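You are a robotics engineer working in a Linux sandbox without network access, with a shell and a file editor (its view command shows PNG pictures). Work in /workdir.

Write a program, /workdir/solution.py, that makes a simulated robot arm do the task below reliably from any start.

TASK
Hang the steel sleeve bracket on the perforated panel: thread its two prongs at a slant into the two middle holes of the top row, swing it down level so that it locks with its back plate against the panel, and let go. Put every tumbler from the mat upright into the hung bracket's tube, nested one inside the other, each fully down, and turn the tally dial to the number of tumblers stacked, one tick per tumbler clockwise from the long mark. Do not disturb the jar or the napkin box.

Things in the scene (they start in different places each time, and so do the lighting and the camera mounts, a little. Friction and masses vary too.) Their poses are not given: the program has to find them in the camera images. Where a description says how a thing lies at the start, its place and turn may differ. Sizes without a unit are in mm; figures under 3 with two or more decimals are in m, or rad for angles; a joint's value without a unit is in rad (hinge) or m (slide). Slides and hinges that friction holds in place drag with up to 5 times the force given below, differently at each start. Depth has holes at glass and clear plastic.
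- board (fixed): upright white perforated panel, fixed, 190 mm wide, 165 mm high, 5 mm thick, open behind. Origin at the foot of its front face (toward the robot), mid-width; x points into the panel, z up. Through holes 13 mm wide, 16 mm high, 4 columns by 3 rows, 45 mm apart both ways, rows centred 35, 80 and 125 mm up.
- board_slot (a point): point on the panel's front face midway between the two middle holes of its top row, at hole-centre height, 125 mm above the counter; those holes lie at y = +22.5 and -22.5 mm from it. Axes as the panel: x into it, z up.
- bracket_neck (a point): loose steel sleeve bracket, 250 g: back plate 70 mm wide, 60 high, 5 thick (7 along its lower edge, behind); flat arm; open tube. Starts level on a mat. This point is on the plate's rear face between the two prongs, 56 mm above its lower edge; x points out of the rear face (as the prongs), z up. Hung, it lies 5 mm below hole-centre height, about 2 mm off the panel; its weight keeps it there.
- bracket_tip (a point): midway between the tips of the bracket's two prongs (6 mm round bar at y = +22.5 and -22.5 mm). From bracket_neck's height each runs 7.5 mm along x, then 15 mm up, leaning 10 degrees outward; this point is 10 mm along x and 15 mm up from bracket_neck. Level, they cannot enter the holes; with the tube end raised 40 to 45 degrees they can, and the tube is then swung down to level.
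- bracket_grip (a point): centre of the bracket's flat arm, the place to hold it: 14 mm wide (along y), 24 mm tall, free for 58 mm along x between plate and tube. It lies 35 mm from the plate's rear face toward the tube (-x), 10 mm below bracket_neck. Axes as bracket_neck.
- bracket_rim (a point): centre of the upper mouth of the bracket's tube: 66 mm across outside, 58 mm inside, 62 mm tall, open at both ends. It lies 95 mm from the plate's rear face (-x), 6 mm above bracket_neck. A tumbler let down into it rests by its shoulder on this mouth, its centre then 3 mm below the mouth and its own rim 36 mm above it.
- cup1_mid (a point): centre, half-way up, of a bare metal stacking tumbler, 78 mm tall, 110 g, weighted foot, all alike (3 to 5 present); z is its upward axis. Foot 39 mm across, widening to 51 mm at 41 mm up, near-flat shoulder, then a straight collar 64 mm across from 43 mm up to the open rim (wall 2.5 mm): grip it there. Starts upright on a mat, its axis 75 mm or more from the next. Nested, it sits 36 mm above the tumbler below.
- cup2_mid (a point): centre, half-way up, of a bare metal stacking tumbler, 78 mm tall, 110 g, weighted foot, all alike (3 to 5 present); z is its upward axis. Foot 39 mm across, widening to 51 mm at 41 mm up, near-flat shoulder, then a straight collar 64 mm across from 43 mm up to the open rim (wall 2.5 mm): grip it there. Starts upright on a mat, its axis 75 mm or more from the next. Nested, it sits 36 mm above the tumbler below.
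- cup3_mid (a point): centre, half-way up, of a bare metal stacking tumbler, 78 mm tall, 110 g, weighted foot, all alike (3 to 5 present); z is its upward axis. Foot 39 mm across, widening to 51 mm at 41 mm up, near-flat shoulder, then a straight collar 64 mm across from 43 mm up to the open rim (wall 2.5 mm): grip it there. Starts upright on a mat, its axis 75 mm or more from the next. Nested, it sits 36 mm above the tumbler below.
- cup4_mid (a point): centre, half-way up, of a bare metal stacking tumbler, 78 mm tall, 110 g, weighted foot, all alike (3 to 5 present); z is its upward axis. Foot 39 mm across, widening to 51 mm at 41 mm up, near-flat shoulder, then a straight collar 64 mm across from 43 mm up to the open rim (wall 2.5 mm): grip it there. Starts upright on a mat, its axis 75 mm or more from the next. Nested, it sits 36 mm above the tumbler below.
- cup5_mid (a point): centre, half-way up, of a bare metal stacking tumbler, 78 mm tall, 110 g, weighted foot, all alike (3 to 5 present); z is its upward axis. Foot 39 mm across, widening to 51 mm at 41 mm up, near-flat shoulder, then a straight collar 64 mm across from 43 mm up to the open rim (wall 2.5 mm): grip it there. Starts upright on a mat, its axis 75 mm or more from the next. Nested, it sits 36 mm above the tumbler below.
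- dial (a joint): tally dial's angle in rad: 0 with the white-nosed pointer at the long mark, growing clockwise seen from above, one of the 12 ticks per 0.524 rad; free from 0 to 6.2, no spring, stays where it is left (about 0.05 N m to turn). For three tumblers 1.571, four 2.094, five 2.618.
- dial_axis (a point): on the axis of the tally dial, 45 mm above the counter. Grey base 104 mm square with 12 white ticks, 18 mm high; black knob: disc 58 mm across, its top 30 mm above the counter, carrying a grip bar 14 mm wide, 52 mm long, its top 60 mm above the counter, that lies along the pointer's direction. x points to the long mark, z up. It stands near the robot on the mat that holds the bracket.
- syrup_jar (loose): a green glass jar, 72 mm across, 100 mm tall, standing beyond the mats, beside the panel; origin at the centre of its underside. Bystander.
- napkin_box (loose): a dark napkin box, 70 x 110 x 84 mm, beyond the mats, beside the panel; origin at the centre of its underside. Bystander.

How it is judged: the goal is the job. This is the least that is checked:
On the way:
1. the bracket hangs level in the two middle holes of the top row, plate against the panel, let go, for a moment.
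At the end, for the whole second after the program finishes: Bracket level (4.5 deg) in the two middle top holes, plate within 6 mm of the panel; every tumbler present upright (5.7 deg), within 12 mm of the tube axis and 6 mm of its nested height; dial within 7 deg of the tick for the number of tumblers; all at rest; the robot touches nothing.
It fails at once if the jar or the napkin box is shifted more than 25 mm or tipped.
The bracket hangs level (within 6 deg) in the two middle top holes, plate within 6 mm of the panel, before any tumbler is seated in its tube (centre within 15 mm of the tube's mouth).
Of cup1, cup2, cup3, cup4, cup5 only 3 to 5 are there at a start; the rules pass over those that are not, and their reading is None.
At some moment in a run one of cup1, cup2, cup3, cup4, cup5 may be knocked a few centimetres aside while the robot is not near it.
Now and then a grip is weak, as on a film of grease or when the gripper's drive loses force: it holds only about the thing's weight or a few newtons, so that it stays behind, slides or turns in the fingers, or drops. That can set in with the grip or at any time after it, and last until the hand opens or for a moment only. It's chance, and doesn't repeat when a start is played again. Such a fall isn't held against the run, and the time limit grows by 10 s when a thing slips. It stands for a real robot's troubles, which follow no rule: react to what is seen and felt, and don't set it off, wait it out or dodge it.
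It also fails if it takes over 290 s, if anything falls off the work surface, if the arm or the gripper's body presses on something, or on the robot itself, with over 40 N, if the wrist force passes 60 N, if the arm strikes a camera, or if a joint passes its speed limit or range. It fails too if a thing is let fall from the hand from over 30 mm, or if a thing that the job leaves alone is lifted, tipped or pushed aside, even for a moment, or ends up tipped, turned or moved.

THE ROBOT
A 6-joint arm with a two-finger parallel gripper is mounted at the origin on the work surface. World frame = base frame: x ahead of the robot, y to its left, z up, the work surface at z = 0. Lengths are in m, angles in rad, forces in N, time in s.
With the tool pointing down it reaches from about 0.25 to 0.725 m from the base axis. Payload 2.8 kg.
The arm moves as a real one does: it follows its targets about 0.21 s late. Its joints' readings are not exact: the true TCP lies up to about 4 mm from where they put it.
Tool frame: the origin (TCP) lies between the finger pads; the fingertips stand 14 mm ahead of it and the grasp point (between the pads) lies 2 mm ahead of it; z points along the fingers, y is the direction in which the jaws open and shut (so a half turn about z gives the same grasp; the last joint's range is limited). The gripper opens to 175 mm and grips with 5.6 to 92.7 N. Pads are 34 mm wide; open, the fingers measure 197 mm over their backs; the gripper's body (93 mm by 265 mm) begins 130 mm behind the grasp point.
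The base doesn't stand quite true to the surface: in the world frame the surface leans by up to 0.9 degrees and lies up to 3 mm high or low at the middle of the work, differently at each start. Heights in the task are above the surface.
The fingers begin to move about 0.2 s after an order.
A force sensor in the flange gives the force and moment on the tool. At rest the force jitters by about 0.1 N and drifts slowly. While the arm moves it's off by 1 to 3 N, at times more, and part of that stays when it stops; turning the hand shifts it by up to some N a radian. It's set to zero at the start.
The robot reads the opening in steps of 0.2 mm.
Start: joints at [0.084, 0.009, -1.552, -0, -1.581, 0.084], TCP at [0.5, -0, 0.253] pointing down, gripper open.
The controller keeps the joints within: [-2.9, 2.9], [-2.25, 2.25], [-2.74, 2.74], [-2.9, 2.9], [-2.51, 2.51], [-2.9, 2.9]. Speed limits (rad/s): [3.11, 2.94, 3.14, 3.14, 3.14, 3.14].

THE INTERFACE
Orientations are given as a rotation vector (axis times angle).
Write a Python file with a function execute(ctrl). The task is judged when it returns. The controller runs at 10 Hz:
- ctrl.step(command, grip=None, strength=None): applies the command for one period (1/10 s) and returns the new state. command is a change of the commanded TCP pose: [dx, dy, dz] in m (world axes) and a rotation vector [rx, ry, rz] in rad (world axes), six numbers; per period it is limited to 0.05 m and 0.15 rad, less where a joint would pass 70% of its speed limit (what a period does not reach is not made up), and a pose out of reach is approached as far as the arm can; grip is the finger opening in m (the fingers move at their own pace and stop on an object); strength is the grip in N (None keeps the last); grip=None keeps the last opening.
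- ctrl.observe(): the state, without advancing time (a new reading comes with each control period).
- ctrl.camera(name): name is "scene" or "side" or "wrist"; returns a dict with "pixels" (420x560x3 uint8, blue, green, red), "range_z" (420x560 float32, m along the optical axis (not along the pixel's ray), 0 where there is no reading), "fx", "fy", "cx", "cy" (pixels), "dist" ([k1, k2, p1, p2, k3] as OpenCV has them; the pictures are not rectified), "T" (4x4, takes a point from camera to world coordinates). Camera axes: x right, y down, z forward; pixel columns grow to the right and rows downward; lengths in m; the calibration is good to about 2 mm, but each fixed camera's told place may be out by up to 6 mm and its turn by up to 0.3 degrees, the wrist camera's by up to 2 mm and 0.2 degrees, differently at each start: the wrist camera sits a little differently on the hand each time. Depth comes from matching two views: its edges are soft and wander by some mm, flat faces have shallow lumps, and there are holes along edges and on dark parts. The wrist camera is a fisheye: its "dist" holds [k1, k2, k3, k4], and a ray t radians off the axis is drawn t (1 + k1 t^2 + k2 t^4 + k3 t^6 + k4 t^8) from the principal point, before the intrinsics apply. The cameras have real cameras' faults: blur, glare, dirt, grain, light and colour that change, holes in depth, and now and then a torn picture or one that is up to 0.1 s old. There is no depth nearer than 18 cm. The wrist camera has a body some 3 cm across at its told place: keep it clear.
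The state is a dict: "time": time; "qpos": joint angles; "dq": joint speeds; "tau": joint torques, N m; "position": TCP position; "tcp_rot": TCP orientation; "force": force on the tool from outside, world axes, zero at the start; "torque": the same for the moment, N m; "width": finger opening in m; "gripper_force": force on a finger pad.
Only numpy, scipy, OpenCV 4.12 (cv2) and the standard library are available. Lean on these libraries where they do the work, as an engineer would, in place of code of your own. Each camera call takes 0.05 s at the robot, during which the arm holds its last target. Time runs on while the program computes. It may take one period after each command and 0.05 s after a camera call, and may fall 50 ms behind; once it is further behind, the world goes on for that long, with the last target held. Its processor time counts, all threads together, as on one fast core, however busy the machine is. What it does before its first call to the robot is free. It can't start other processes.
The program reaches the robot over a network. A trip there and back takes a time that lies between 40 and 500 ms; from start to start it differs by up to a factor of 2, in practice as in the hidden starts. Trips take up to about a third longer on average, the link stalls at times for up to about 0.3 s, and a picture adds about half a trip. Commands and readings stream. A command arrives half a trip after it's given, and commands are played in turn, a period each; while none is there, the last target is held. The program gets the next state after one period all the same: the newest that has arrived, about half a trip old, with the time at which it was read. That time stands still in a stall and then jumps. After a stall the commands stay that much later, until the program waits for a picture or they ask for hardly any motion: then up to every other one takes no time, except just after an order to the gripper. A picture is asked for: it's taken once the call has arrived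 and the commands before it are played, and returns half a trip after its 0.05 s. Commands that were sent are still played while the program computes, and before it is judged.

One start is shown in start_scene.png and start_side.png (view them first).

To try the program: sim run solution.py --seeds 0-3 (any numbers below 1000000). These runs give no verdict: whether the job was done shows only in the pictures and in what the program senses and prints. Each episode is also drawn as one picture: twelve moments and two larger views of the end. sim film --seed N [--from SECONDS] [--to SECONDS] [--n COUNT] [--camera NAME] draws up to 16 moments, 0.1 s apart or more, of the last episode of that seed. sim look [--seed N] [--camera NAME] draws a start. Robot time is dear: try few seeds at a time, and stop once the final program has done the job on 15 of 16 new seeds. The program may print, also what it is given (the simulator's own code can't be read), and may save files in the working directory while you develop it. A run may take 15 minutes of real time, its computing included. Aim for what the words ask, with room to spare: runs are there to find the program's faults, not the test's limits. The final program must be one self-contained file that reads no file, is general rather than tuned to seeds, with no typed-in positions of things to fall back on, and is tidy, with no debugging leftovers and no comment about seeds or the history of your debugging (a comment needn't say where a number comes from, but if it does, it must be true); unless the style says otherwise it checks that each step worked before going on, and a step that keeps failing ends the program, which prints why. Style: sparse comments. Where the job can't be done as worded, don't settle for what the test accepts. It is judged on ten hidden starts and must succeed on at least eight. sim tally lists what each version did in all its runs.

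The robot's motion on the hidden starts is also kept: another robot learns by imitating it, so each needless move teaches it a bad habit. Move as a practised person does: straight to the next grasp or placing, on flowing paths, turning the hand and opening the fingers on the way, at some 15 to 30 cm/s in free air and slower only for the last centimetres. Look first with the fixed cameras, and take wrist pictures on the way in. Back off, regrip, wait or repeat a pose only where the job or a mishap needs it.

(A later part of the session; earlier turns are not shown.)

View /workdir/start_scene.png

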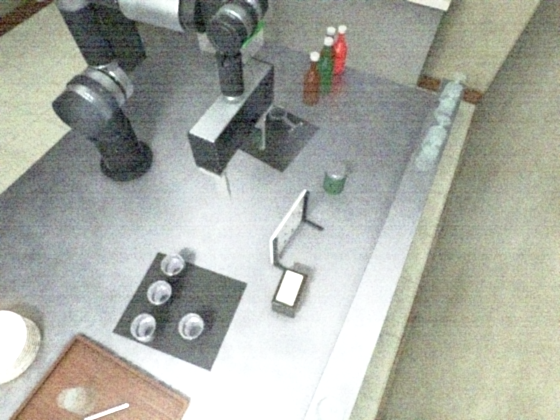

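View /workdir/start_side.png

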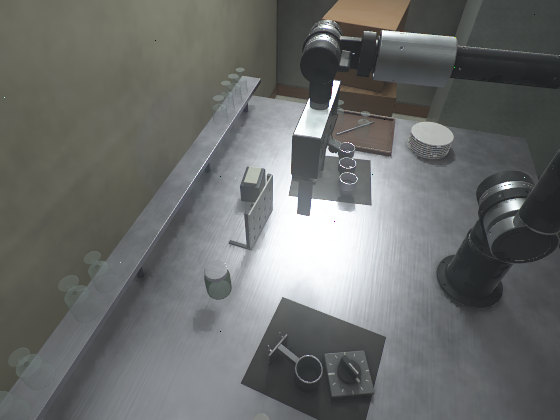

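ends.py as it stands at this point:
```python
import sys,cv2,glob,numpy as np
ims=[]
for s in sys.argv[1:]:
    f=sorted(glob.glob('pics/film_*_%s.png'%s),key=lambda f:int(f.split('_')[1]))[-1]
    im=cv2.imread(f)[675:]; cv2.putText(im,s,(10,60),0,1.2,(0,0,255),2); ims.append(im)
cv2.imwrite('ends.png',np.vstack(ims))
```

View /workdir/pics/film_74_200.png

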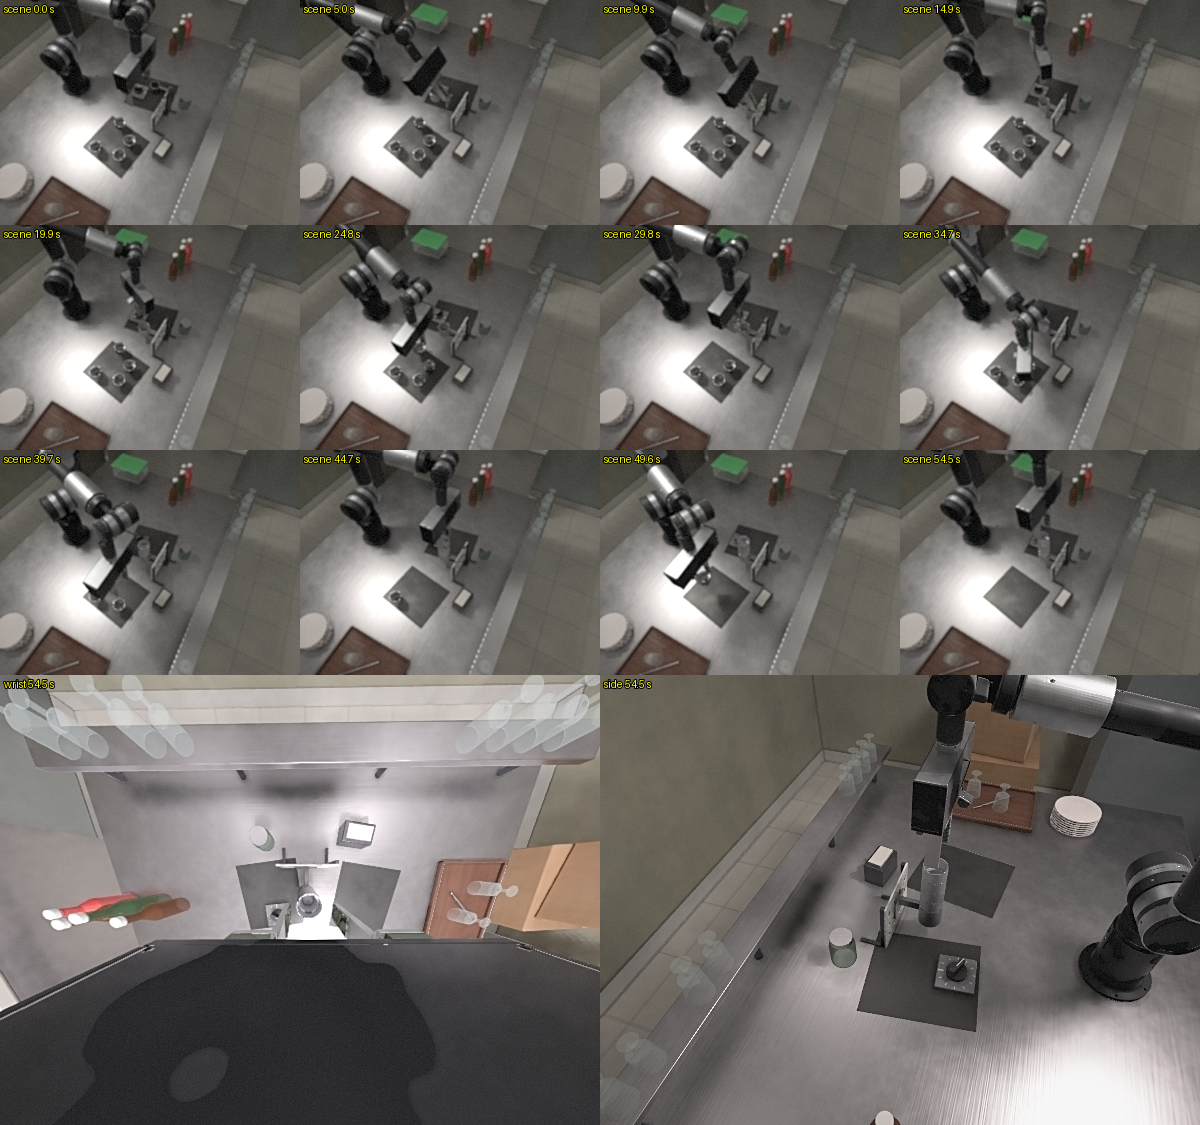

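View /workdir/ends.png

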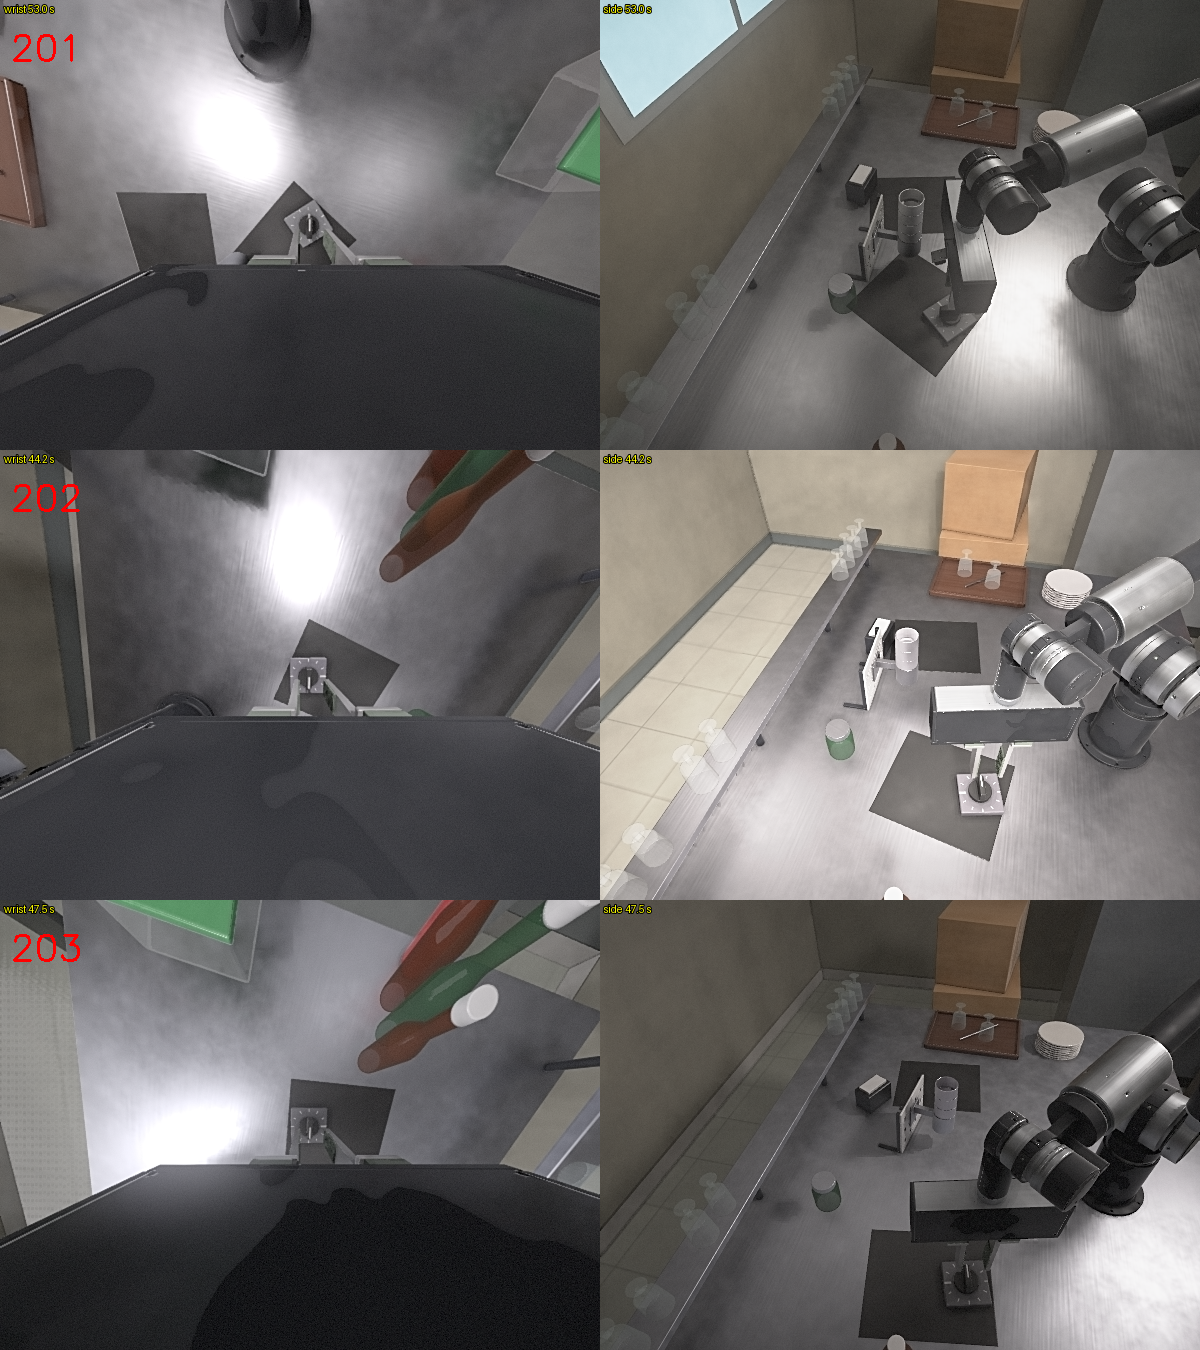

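```bash
cd /workdir && python - <<'EOF'
import cv2,numpy as np
out=[]
for s,(x,y) in {200:(957,972),201:(310,675+222),202:(308,675+226),203:(309,675+226)}.items():
    im=cv2.imread(f'pics/film_74_{s}.png')[y-32:y+32,x-32:x+32]
    im=cv2.normalize(cv2.resize(im,None,fx=6,fy=6,interpolation=cv2.INTER_CUBIC),None,0,255,cv2.NORM_MINMAX);cv2.putText(im,str(s),(5,25),0,.8,(0,0,255),2);out.append(im)
cv2.imwrite('z.png',np.hstack(out))
EOF
```

View /workdir/z.png

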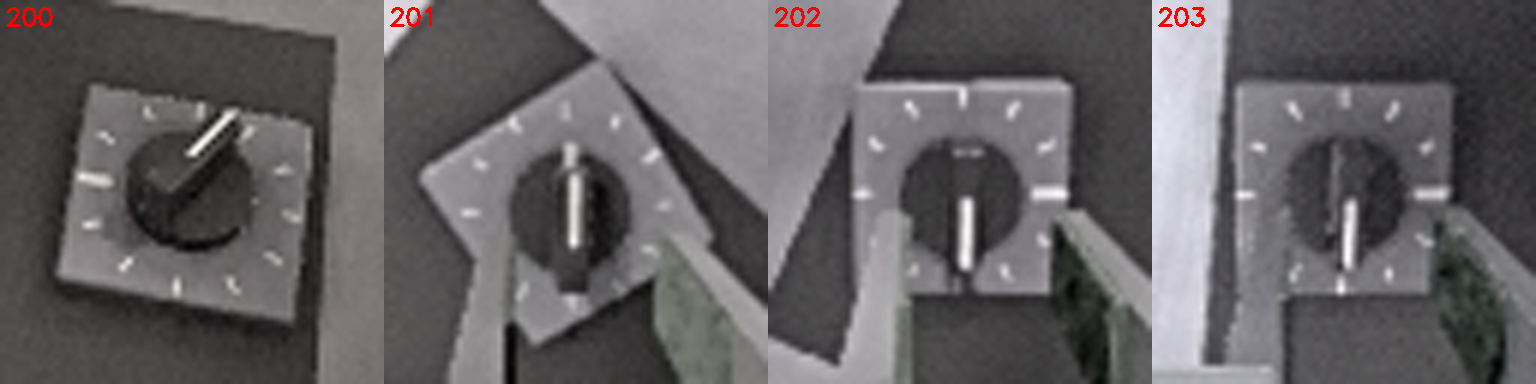

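```bash
cd /workdir && sim run solution.py --seeds 204-207 && python ends.py 204 205 206 207
```

View /workdir/ends.png

```text
seed 204: ran (53.46 s, 0.68 s of it while the program computed)
  peaks (forces smoothed over 0.04 s; joint_speed as a share of its limit): {'wrist_N': 17.77, 'joint_speed': 0.52}
  printed:
    done: 4 tumblers stacked and tallied
seed 205: ran (64.63 s, 0.72 s of it while the program computed)
  peaks (forces smoothed over 0.04 s; joint_speed as a share of its limit): {'wrist_N': 16.46, 'joint_speed': 0.54}
  printed:
    a tumbler stands in a new place
    done: 5 tumblers stacked and tallied
seed 206: ran (55.7 s, 0.25 s of it while the program computed)
  peaks (forces smoothed over 0.04 s; joint_speed as a share of its limit): {'wrist_N': 13.77, 'joint_speed': 0.55}
  printed:
    done: 5 tumblers stacked and tallied
seed 207: ran (49.43 s, 0.68 s of it while the program computed)
  peaks (forces smoothed over 0.04 s; joint_speed as a share of its limit): {'wrist_N': 31.25, 'joint_speed': 0.57}
  printed:
    setting it down to take it afresh
    done: 3 tumblers stacked and tallied
seed 204 drawn, picture: /workdir/pics/film_78_204.png
seed 205 drawn, picture: /workdir/pics/film_78_205.png
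seed 206 drawn, picture: /workdir/pics/film_78_206.png
seed 207 drawn, picture: /workdir/pics/film_78_207.png
4 run
```

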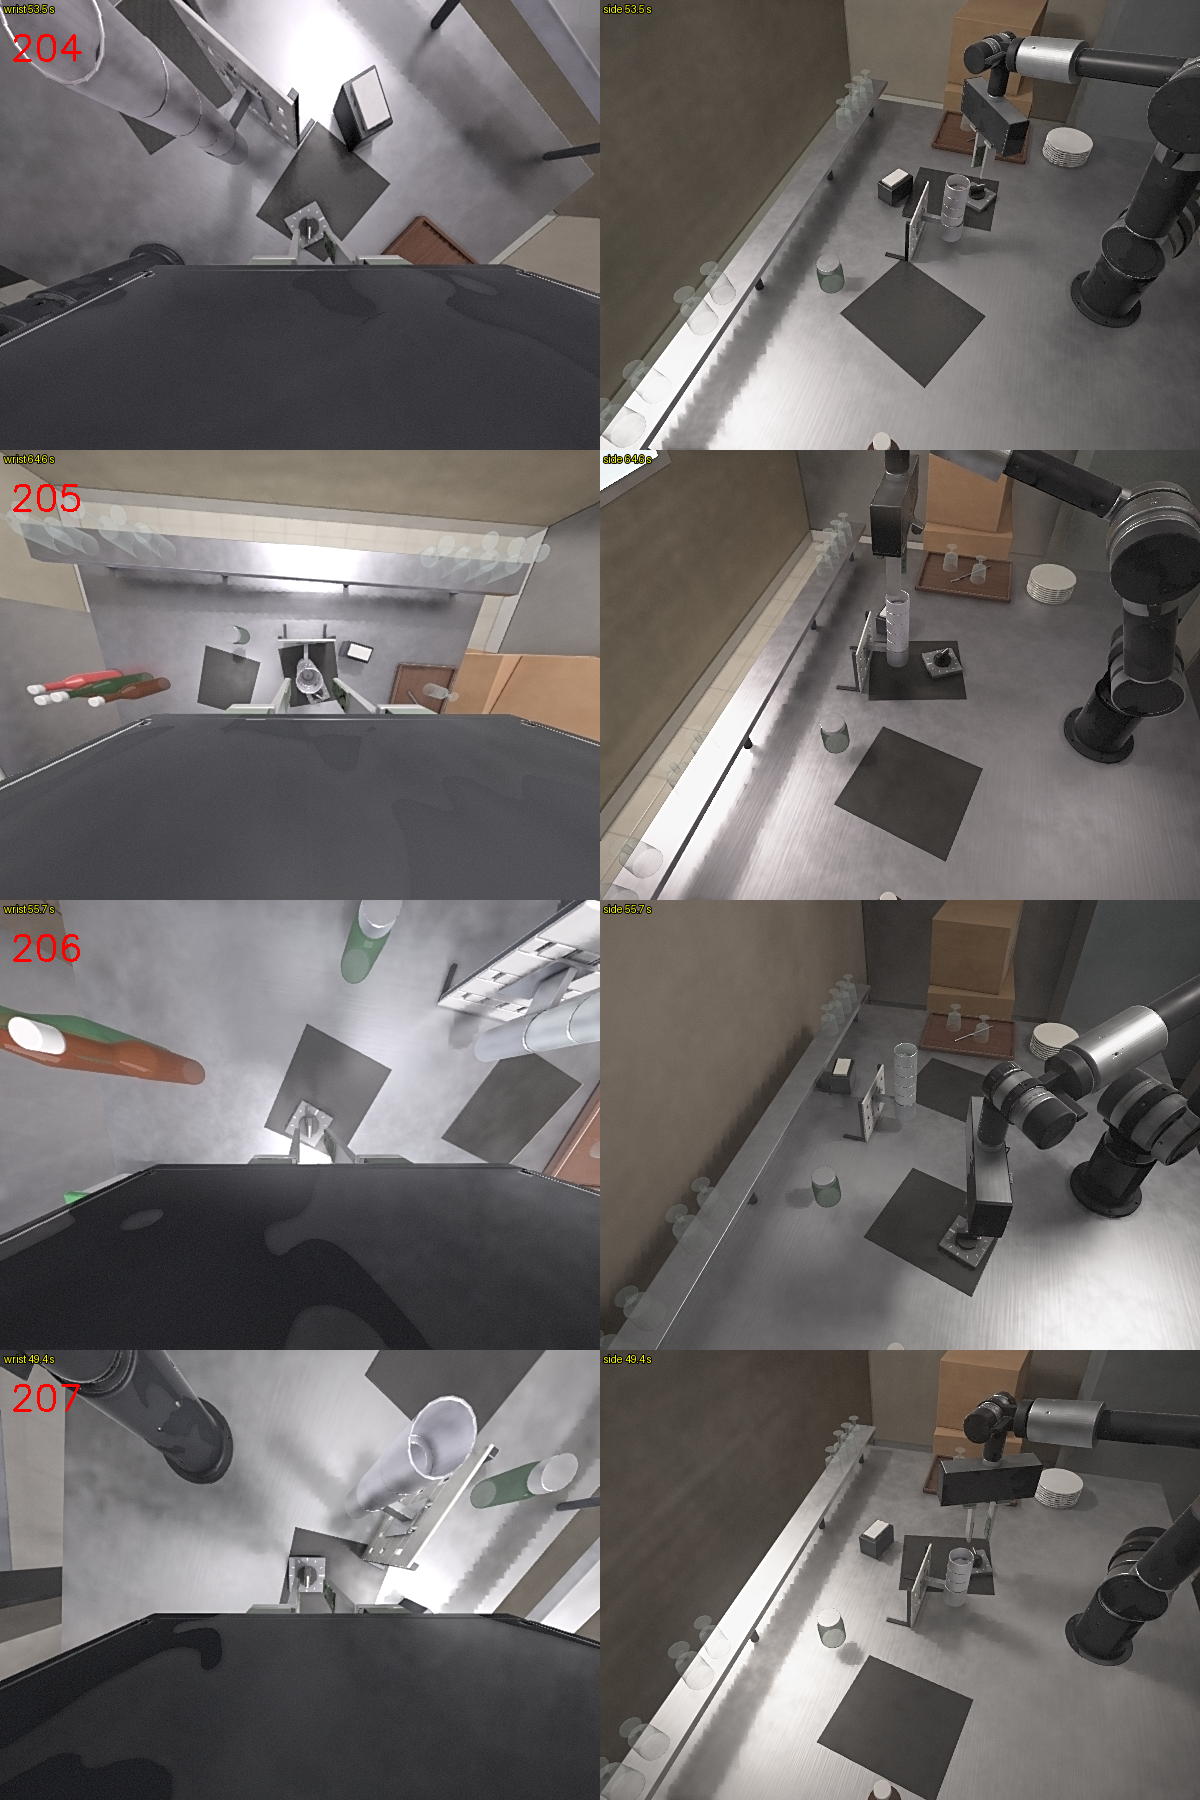

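View /workdir/pics/film_78_207.png

```bash
cd /workdir && sim film --seed 207 --from 3 --to 18 --n 16 --camera side; sim tally | tail -3
```

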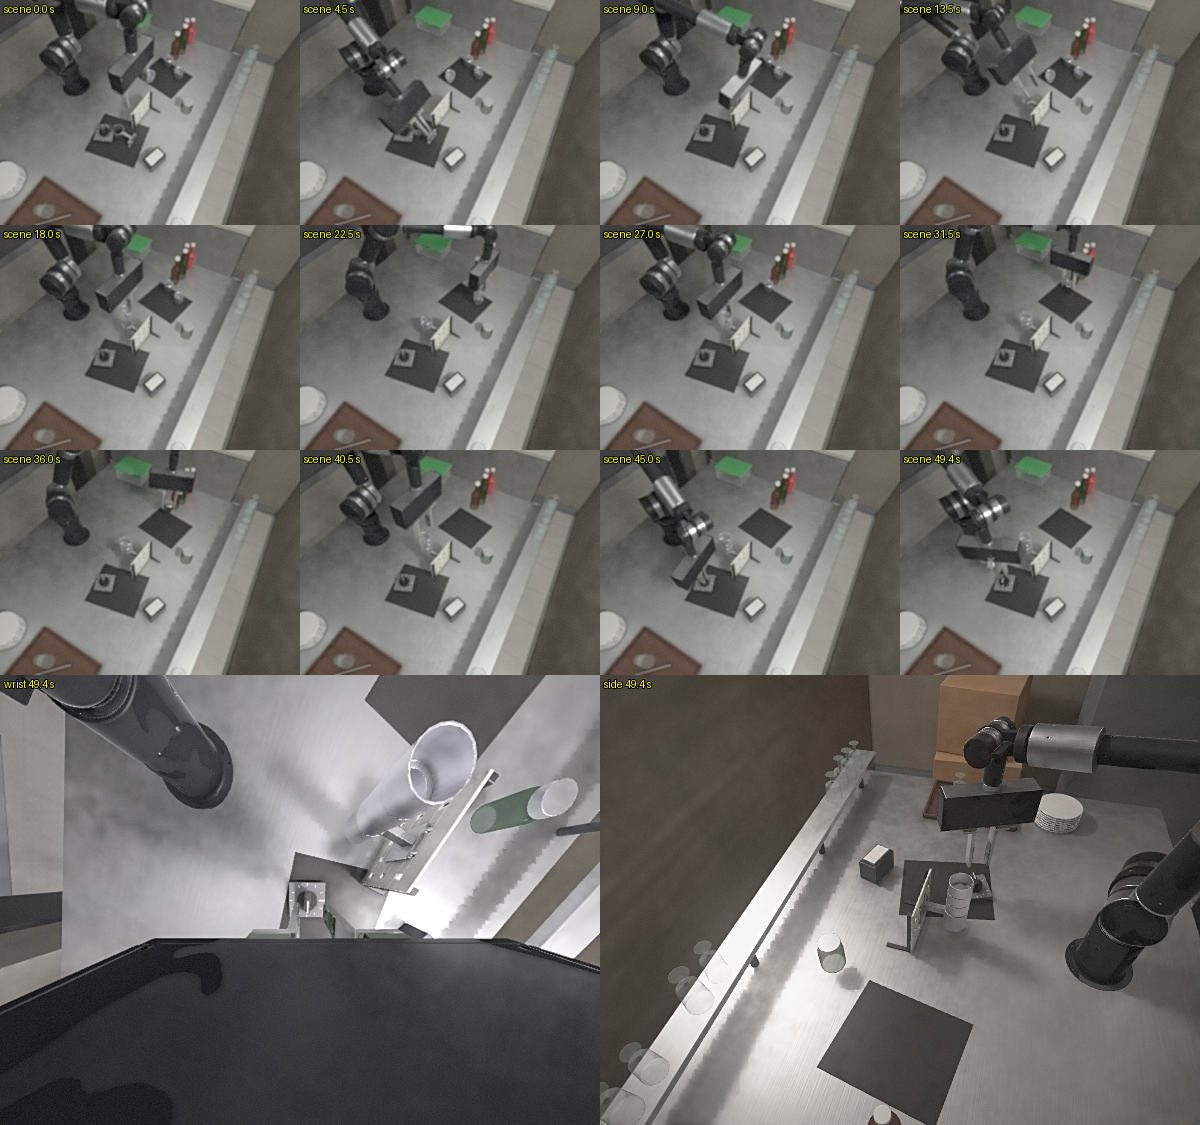

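```text
picture: /workdir/pics/part_4_207.png
version 13, dev.py: 4 runs, on seeds 108,116,119,135; peak wrist force 36 N, highest fall 2 mm, largest shift of a thing to be left alone 0 mm
version 14, dev.py: 2 runs, on seeds 119,134; peak wrist force 17 N, highest fall 0 mm, largest shift of a thing to be left alone 0 mm
version 15, solution.py as it stands: 8 runs, on seeds 200-207; peak wrist force 31 N, highest fall 2 mm, largest shift of a thing to be left alone 0 mm
```

```bash
cd /workdir && sim film --seed 207 --from 30.5 --to 36.5 --n 16 --camera side
```

```text
picture: /workdir/pics/part_5_207.png
```

View /workdir/pics/part_5_207.png

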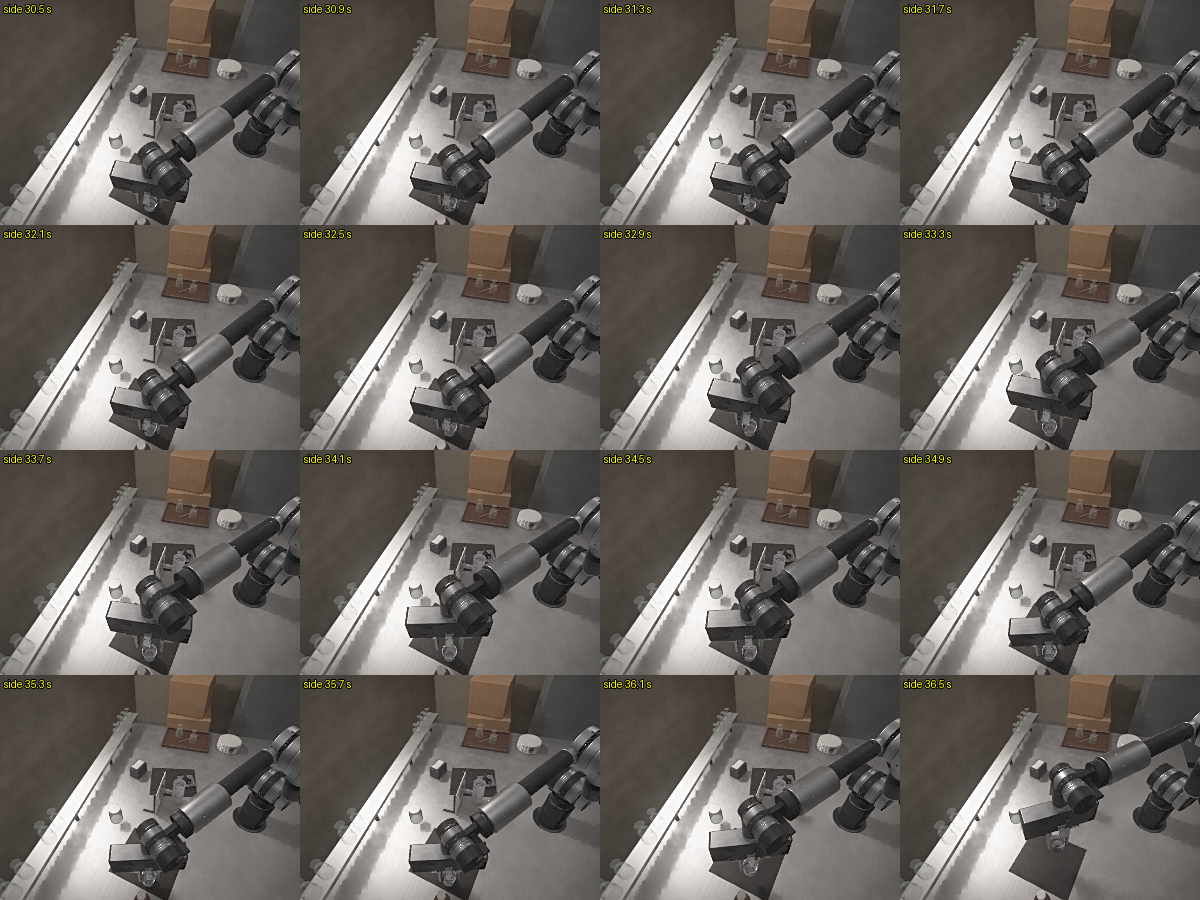

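```bash
cd /workdir && sim run solution.py --seeds 208-211 && python ends.py 208 209 210 211
```

View /workdir/ends.png

```text
seed 208: ran (44.81 s, 0.19 s of it while the program computed)
  peaks (forces smoothed over 0.04 s; joint_speed as a share of its limit): {'wrist_N': 13.22, 'joint_speed': 0.54}
  printed:
    done: 3 tumblers stacked and tallied
seed 209: ran (58.15 s, 0.83 s of it while the program computed)
  peaks (forces smoothed over 0.04 s; joint_speed as a share of its limit): {'wrist_N': 13.12, 'joint_speed': 0.56}
  printed:
    done: 5 tumblers stacked and tallied
seed 210: ran (46.73 s, 0.58 s of it while the program computed)
  peaks (forces smoothed over 0.04 s; joint_speed as a share of its limit): {'wrist_N': 13.09, 'joint_speed': 0.53}
  printed:
    setting it down to take it afresh
    a tumbler stands in a new place
    done: 3 tumblers stacked and tallied
seed 211: ran (60.55 s, 0.36 s of it while the program computed)
  peaks (forces smoothed over 0.04 s; joint_speed as a share of its limit): {'wrist_N': 27.06, 'joint_speed': 0.56}
  printed:
    setting it down to take it afresh
    a tumbler stands in a new place
    done: 5 tumblers stacked and tallied
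seed 208 drawn, picture: /workdir/pics/film_82_208.png
seed 209 drawn, picture: /workdir/pics/film_82_209.png
seed 210 drawn, picture: /workdir/pics/film_82_210.png
seed 211 drawn, picture: /workdir/pics/film_82_211.png
4 run
```

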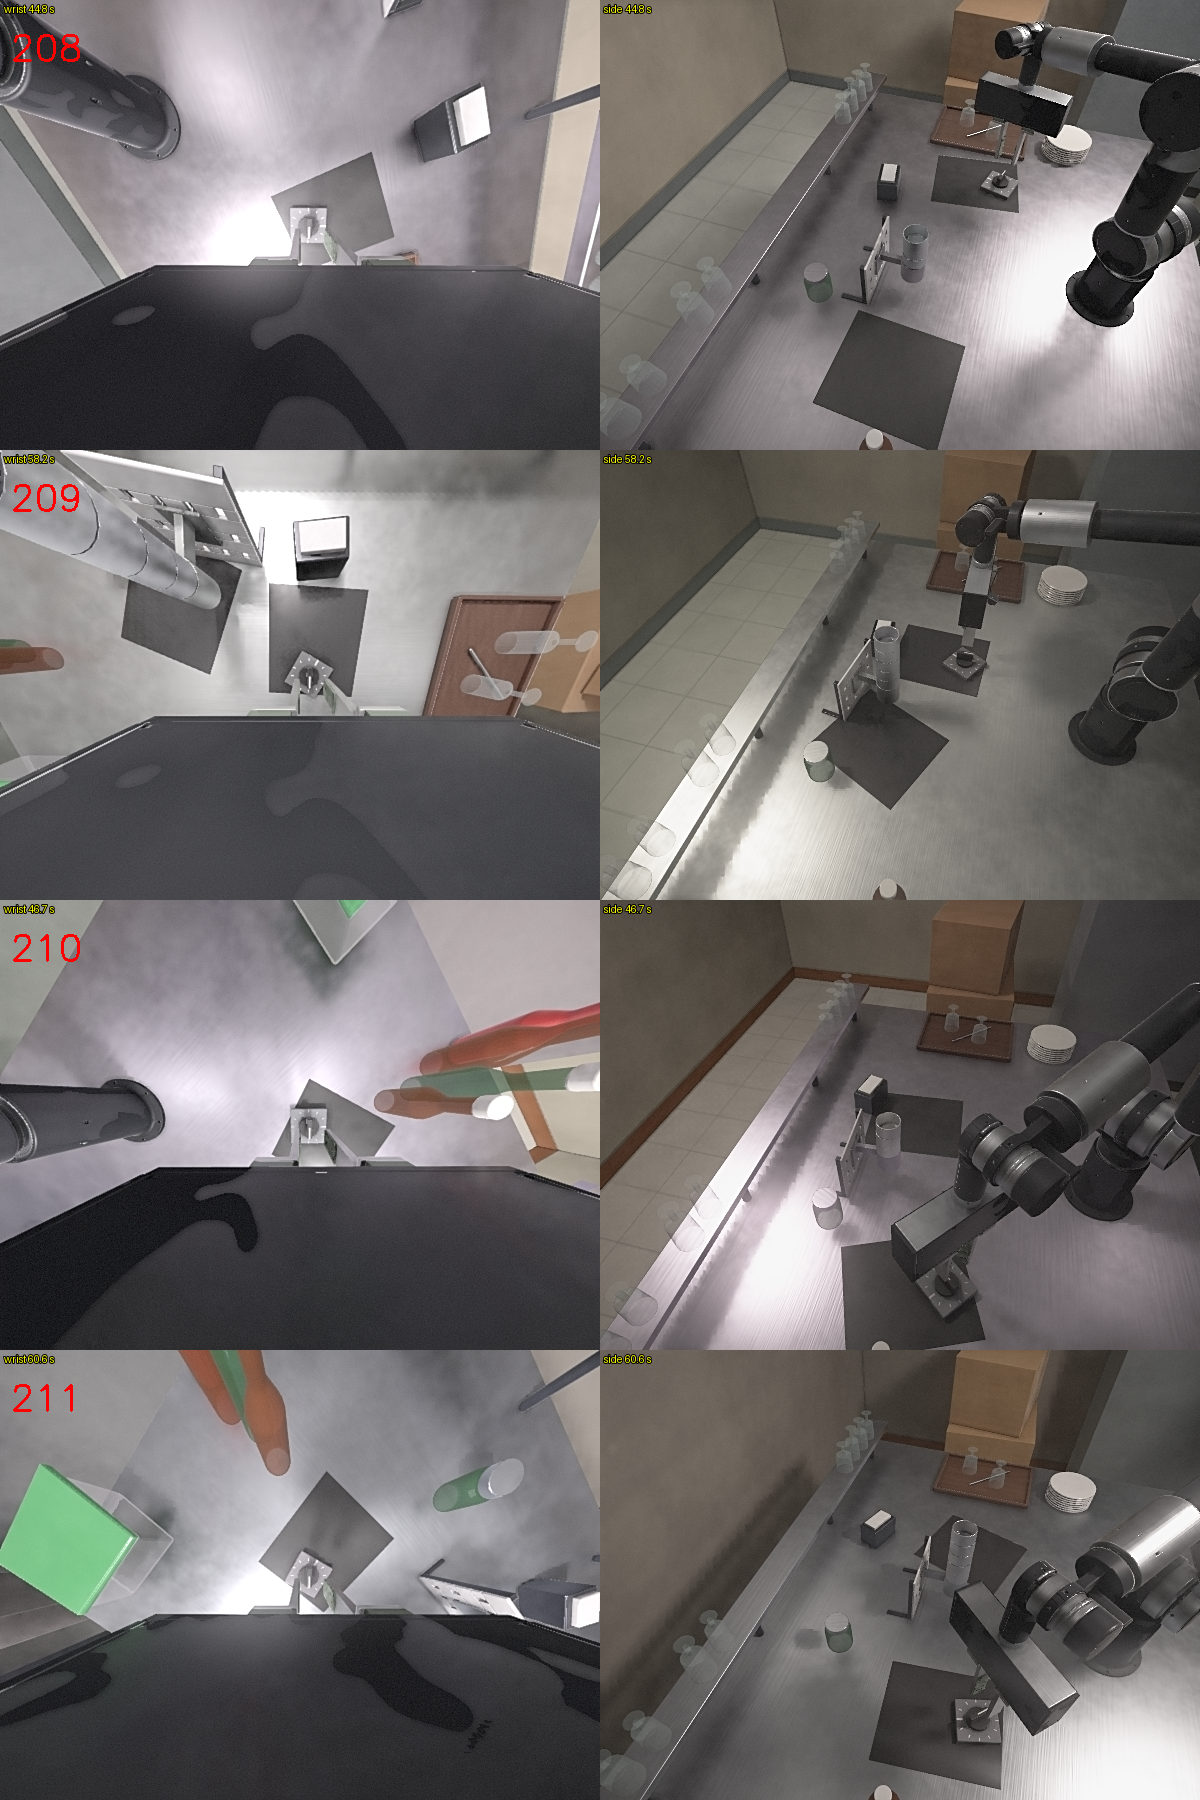

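```bash
cd /workdir && python - <<'EOF'
import pickle,numpy as np,glob,os
fs=sorted(glob.glob('data/run_*.pkl'),key=os.path.getmtime)[-6:]
for f in fs:
    ev=[e for e in pickle.load(open(f,'rb')) if e[0]=='step']
    print(f)
    seg=[]
    for e in ev:
        if e[2]==0.0: seg.append((e[3],e[4]['gripper_force'],e[4]['width']))
        elif seg:
            a=np.array(seg); i=np.argmax(np.abs(a[:,2]-a[-1,2])<0.0006)
            r=a[i+1:,1]/a[i+1:,0]
            if len(r): print('  str',a[0,0],'n',len(r),'ratio min %.2f med %.2f'%(r.min(),np.median(r)), np.round(a[i:,1],1)[:14] if r.min()<0.85 else '')
            seg=[]
EOF
```

```bash
cd /workdir && sim run solution.py --seeds 212-215 && python ends.py 212 213 214 215; sim tally | tail -1; md5sum solution.py
```

View /workdir/ends.png

```text
data/run_0.87205.pkl
  str 40.0 n 71 ratio min 1.00 med 1.00 
  str 16.0 n 31 ratio min 1.00 med 1.00 
  str 16.0 n 34 ratio min 1.00 med 1.00 
  str 16.0 n 35 ratio min 1.00 med 1.00 
  str 16.0 n 38 ratio min 1.00 med 1.00 
  str 20.0 n 30 ratio min 1.00 med 1.00 
data/run_0.83502.pkl
  str 40.0 n 69 ratio min 1.00 med 1.00 
  str 16.0 n 6 ratio min 0.56 med 1.00 [ 8.9  8.9  8.9 16.  16.  16.  16. ]
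  str 16.0 n 20 ratio min 1.00 med 1.00 
  str 16.0 n 32 ratio min 1.00 med 1.00 
  str 16.0 n 35 ratio min 1.00 med 1.00 
  str 16.0 n 37 ratio min 1.00 med 1.00 
  str 20.0 n 26 ratio min 1.00 med 1.00 
data/run_0.85715.pkl
  str 40.0 n 4 ratio min 0.17 med 0.17 [40.  12.9  6.8  6.8  6.8]
  str 40.0 n 60 ratio min 1.00 med 1.00 
  str 20.0 n 32 ratio min 1.00 med 1.00 
  str 16.0 n 27 ratio min 1.00 med 1.00 
  str 16.0 n 30 ratio min 1.00 med 1.00 
  str 16.0 n 9 ratio min 0.31 med 0.31 [16.  16.   5.1  5.   5.   5.   5.   5.   5.   5. ]
  str 16.0 n 32 ratio min 1.00 med 1.00 
  str 16.0 n 34 ratio min 1.00 med 1.00 
  str 16.0 n 30 ratio min 1.00 med 1.00 
data/run_0.87098.pkl
  str 40.0 n 66 ratio min 1.00 med 1.00 
  str 18.0 n 31 ratio min 1.00 med 1.00 
  str 13.0 n 26 ratio min 1.00 med 1.00 
  str 13.0 n 30 ratio min 1.00 med 1.00 
  str 13.0 n 33 ratio min 1.00 med 1.00 
  str 13.0 n 34 ratio min 1.00 med 1.00 
data/run_0.84874.pkl
  str 40.0 n 68 ratio min 1.00 med 1.00 
  str 13.0 n 27 ratio min 1.00 med 1.00 
  str 13.0 n 30 ratio min 1.00 med 1.00 
  str 13.0 n 33 ratio min 1.00 med 1.00 
  str 18.0 n 41 ratio min 1.00 med 1.00
```

```text
seed 212: ran (53.67 s, 0.59 s of it while the program computed)
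  peaks (forces smoothed over 0.04 s; joint_speed as a share of its limit): {'wrist_N': 21.18, 'joint_speed': 0.53}
  printed:
    done: 4 tumblers stacked and tallied
seed 213: ran (53.32 s, 0.54 s of it while the program computed)
  peaks (forces smoothed over 0.04 s; joint_speed as a share of its limit): {'wrist_N': 13.19, 'joint_speed': 0.52}
  printed:
    done: 4 tumblers stacked and tallied
seed 214: ran (42.89 s, 0.2 s of it while the program computed)
  peaks (forces smoothed over 0.04 s; joint_speed as a share of its limit): {'wrist_N': 20.12, 'joint_speed': 0.57}
  printed:
    a tumbler stands in a new place
    done: 3 tumblers stacked and tallied
seed 215: ran (64.84 s, 0.66 s of it while the program computed)
  peaks (forces smoothed over 0.04 s; joint_speed as a share of its limit): {'wrist_N': 16.12, 'joint_speed': 0.48}
  printed:
    done: 5 tumblers stacked and tallied
seed 212 drawn, picture: /workdir/pics/film_86_212.png
seed 213 drawn, picture: /workdir/pics/film_86_213.png
seed 214 drawn, picture: /workdir/pics/film_86_214.png
seed 215 drawn, picture: /workdir/pics/film_86_215.png
4 run
version 15, solution.py as it stands: 16 runs, on seeds 200-215; peak wrist force 31 N, highest fall 2 mm, largest shift of a thing to be left alone 0 mm
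10a9e442ece0723e96501004edca4698  solution.py
```

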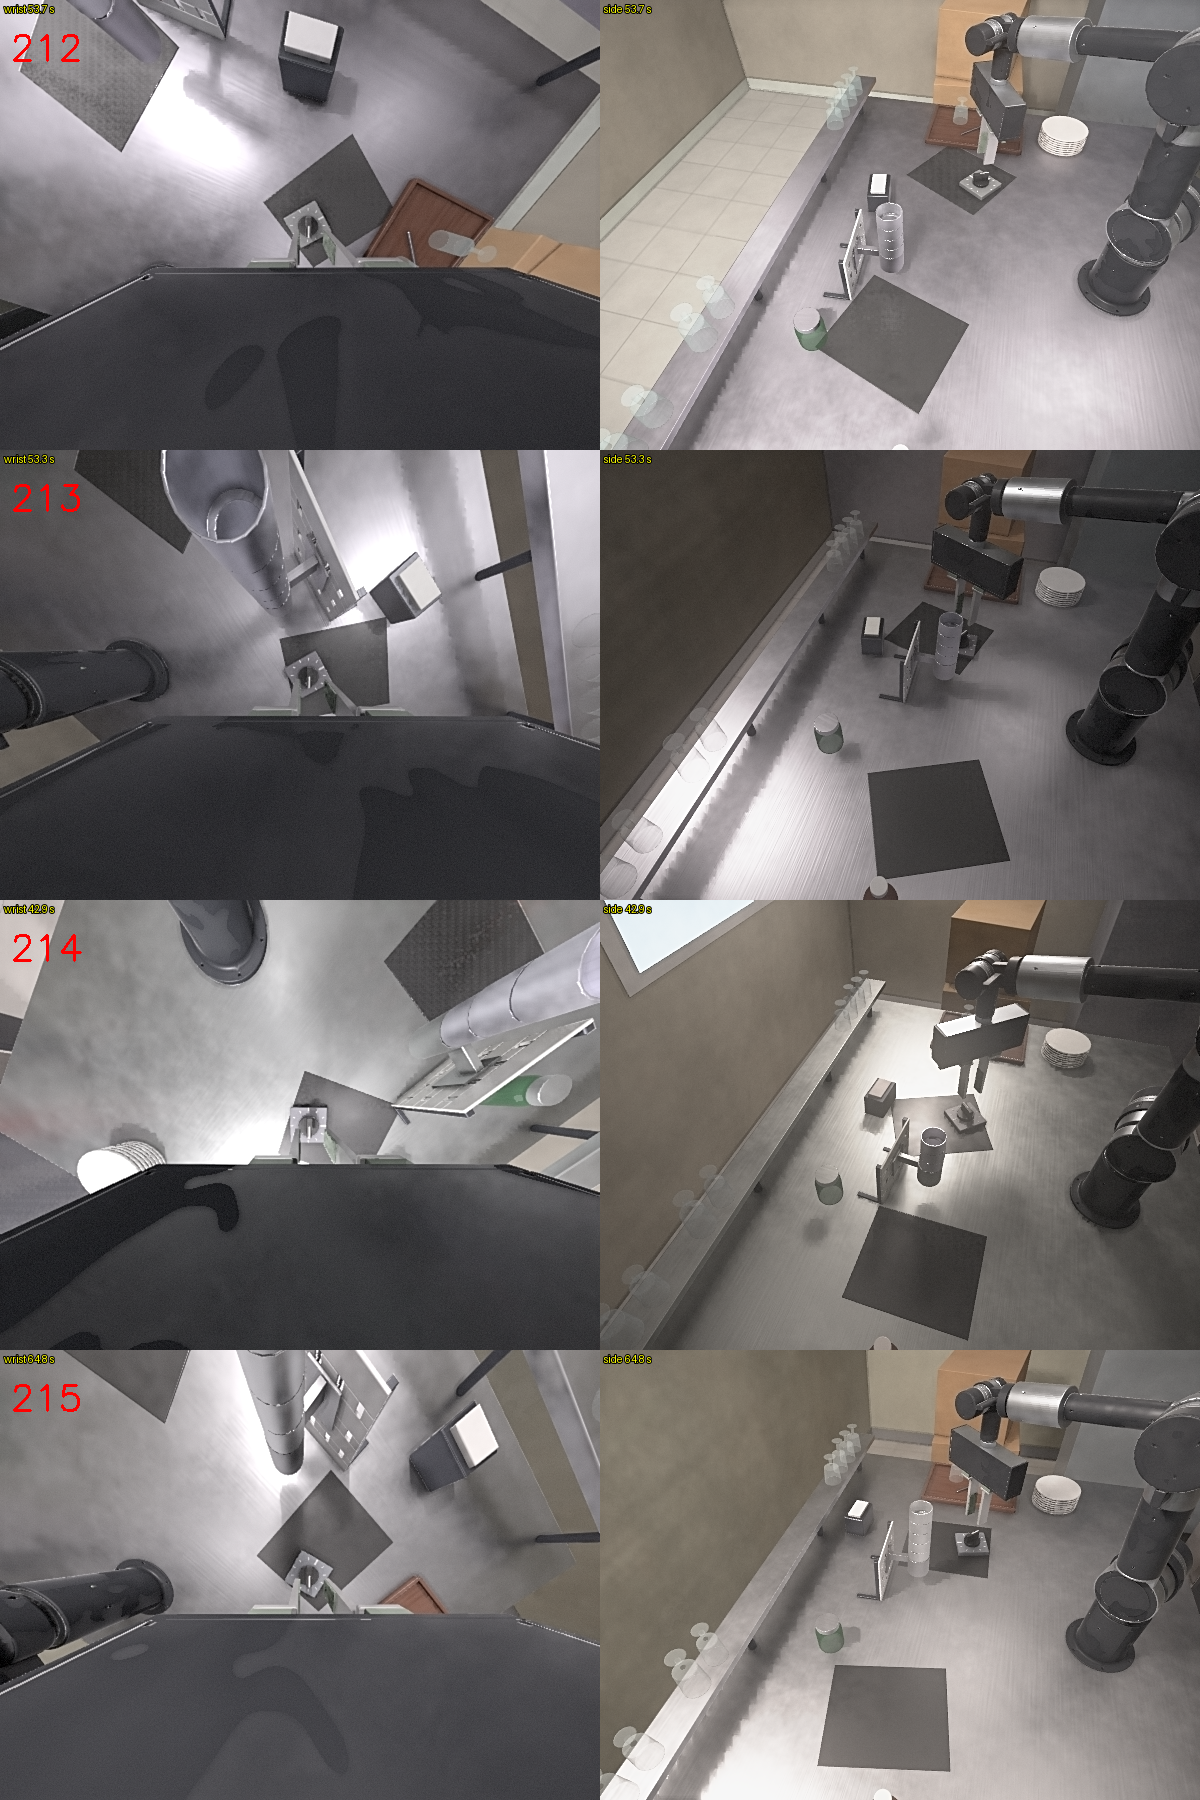

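```bash
cd /workdir && python - <<'EOF'
import cv2,numpy as np,glob
out=[]
for s in range(204,216):
    x,y=(941,675+212) if s==205 else (309,675+225)
    im=cv2.imread(glob.glob(f'pics/film_*_{s}.png')[0])[y-30:y+30,x-30:x+30]
    im=cv2.normalize(cv2.resize(im,None,fx=6,fy=6,interpolation=cv2.INTER_CUBIC),None,0,255,cv2.NORM_MINMAX)
    n={204:4,205:5,206:5,207:3,208:3,209:5,210:3,211:5,212:4,213:4,214:3,215:5}[s]
    cv2.putText(im,f'{s} n={n}',(5,25),0,.8,(0,0,255),2);out.append(im)
cv2.imwrite('z.png',np.vstack([np.hstack(out[i:i+4]) for i in (0,4,8)]))
EOF
grep -n "#" solution.py | grep -v -- "----"; grep -n "open(\|seed\|debug" solution.py
```

View /workdir/z.png

```text
36:# The hand leans toward the tube, so that it stands nearly upright while the bracket is slanted.
39:# The neck's way about the slot, mid-way between the holes' edges: x and z in mm, slant in degrees.
168:    # Where and how wide to take it when it has toppled.
406:    # Sideways: match the panel's outline and hole columns to where the face shows.
431:        # Either face of the thin plate fits: restart from behind to settle on the one the camera sees.
591:    # Near full stretch the elbow must turn fast.
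712:            # The force reading shifts as the hand turns.
732:                # About an upright tool the moments stay true while the sideways force readings shift.
797:            # The camera's own pose says where the hand was at the moment of the picture.
833:        # Next to the tube, the dial goes first: the turning gripper would sweep through the stack.
944:            # A light grip slides before the push on the counter grows large.
1026:            # Leaning across the arm's reach keeps the wrist far from straight.
1242:                # Hemmed in: its neighbours go first.
1396:            # Pads that start a little ahead of the bar bring it along as they close.
```

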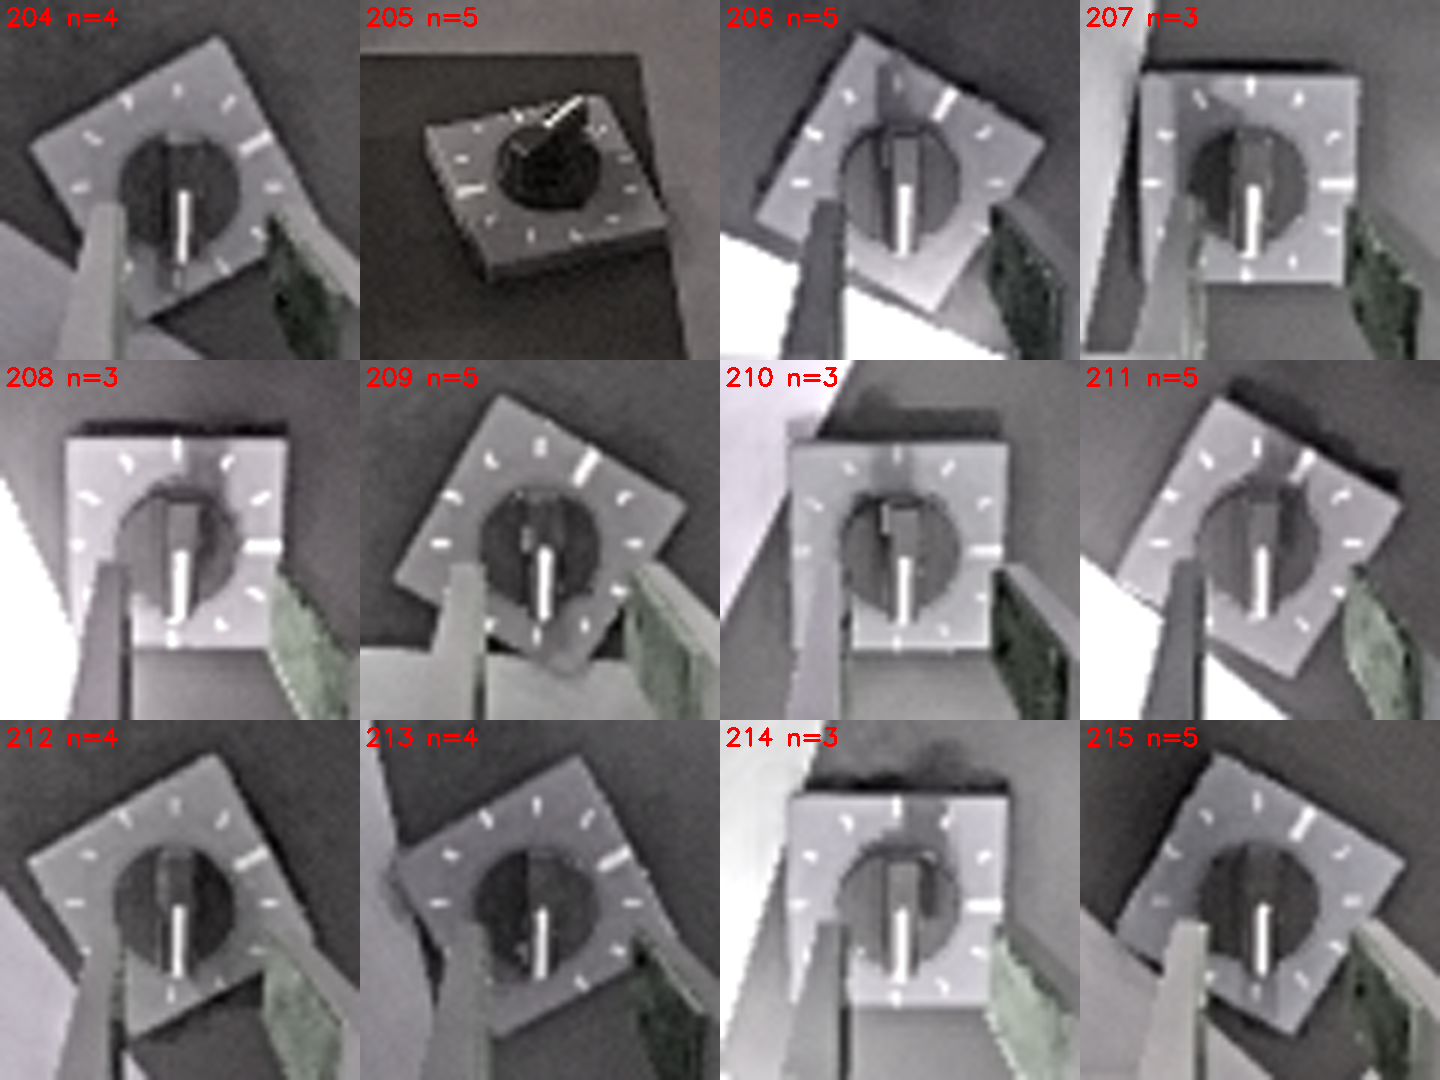

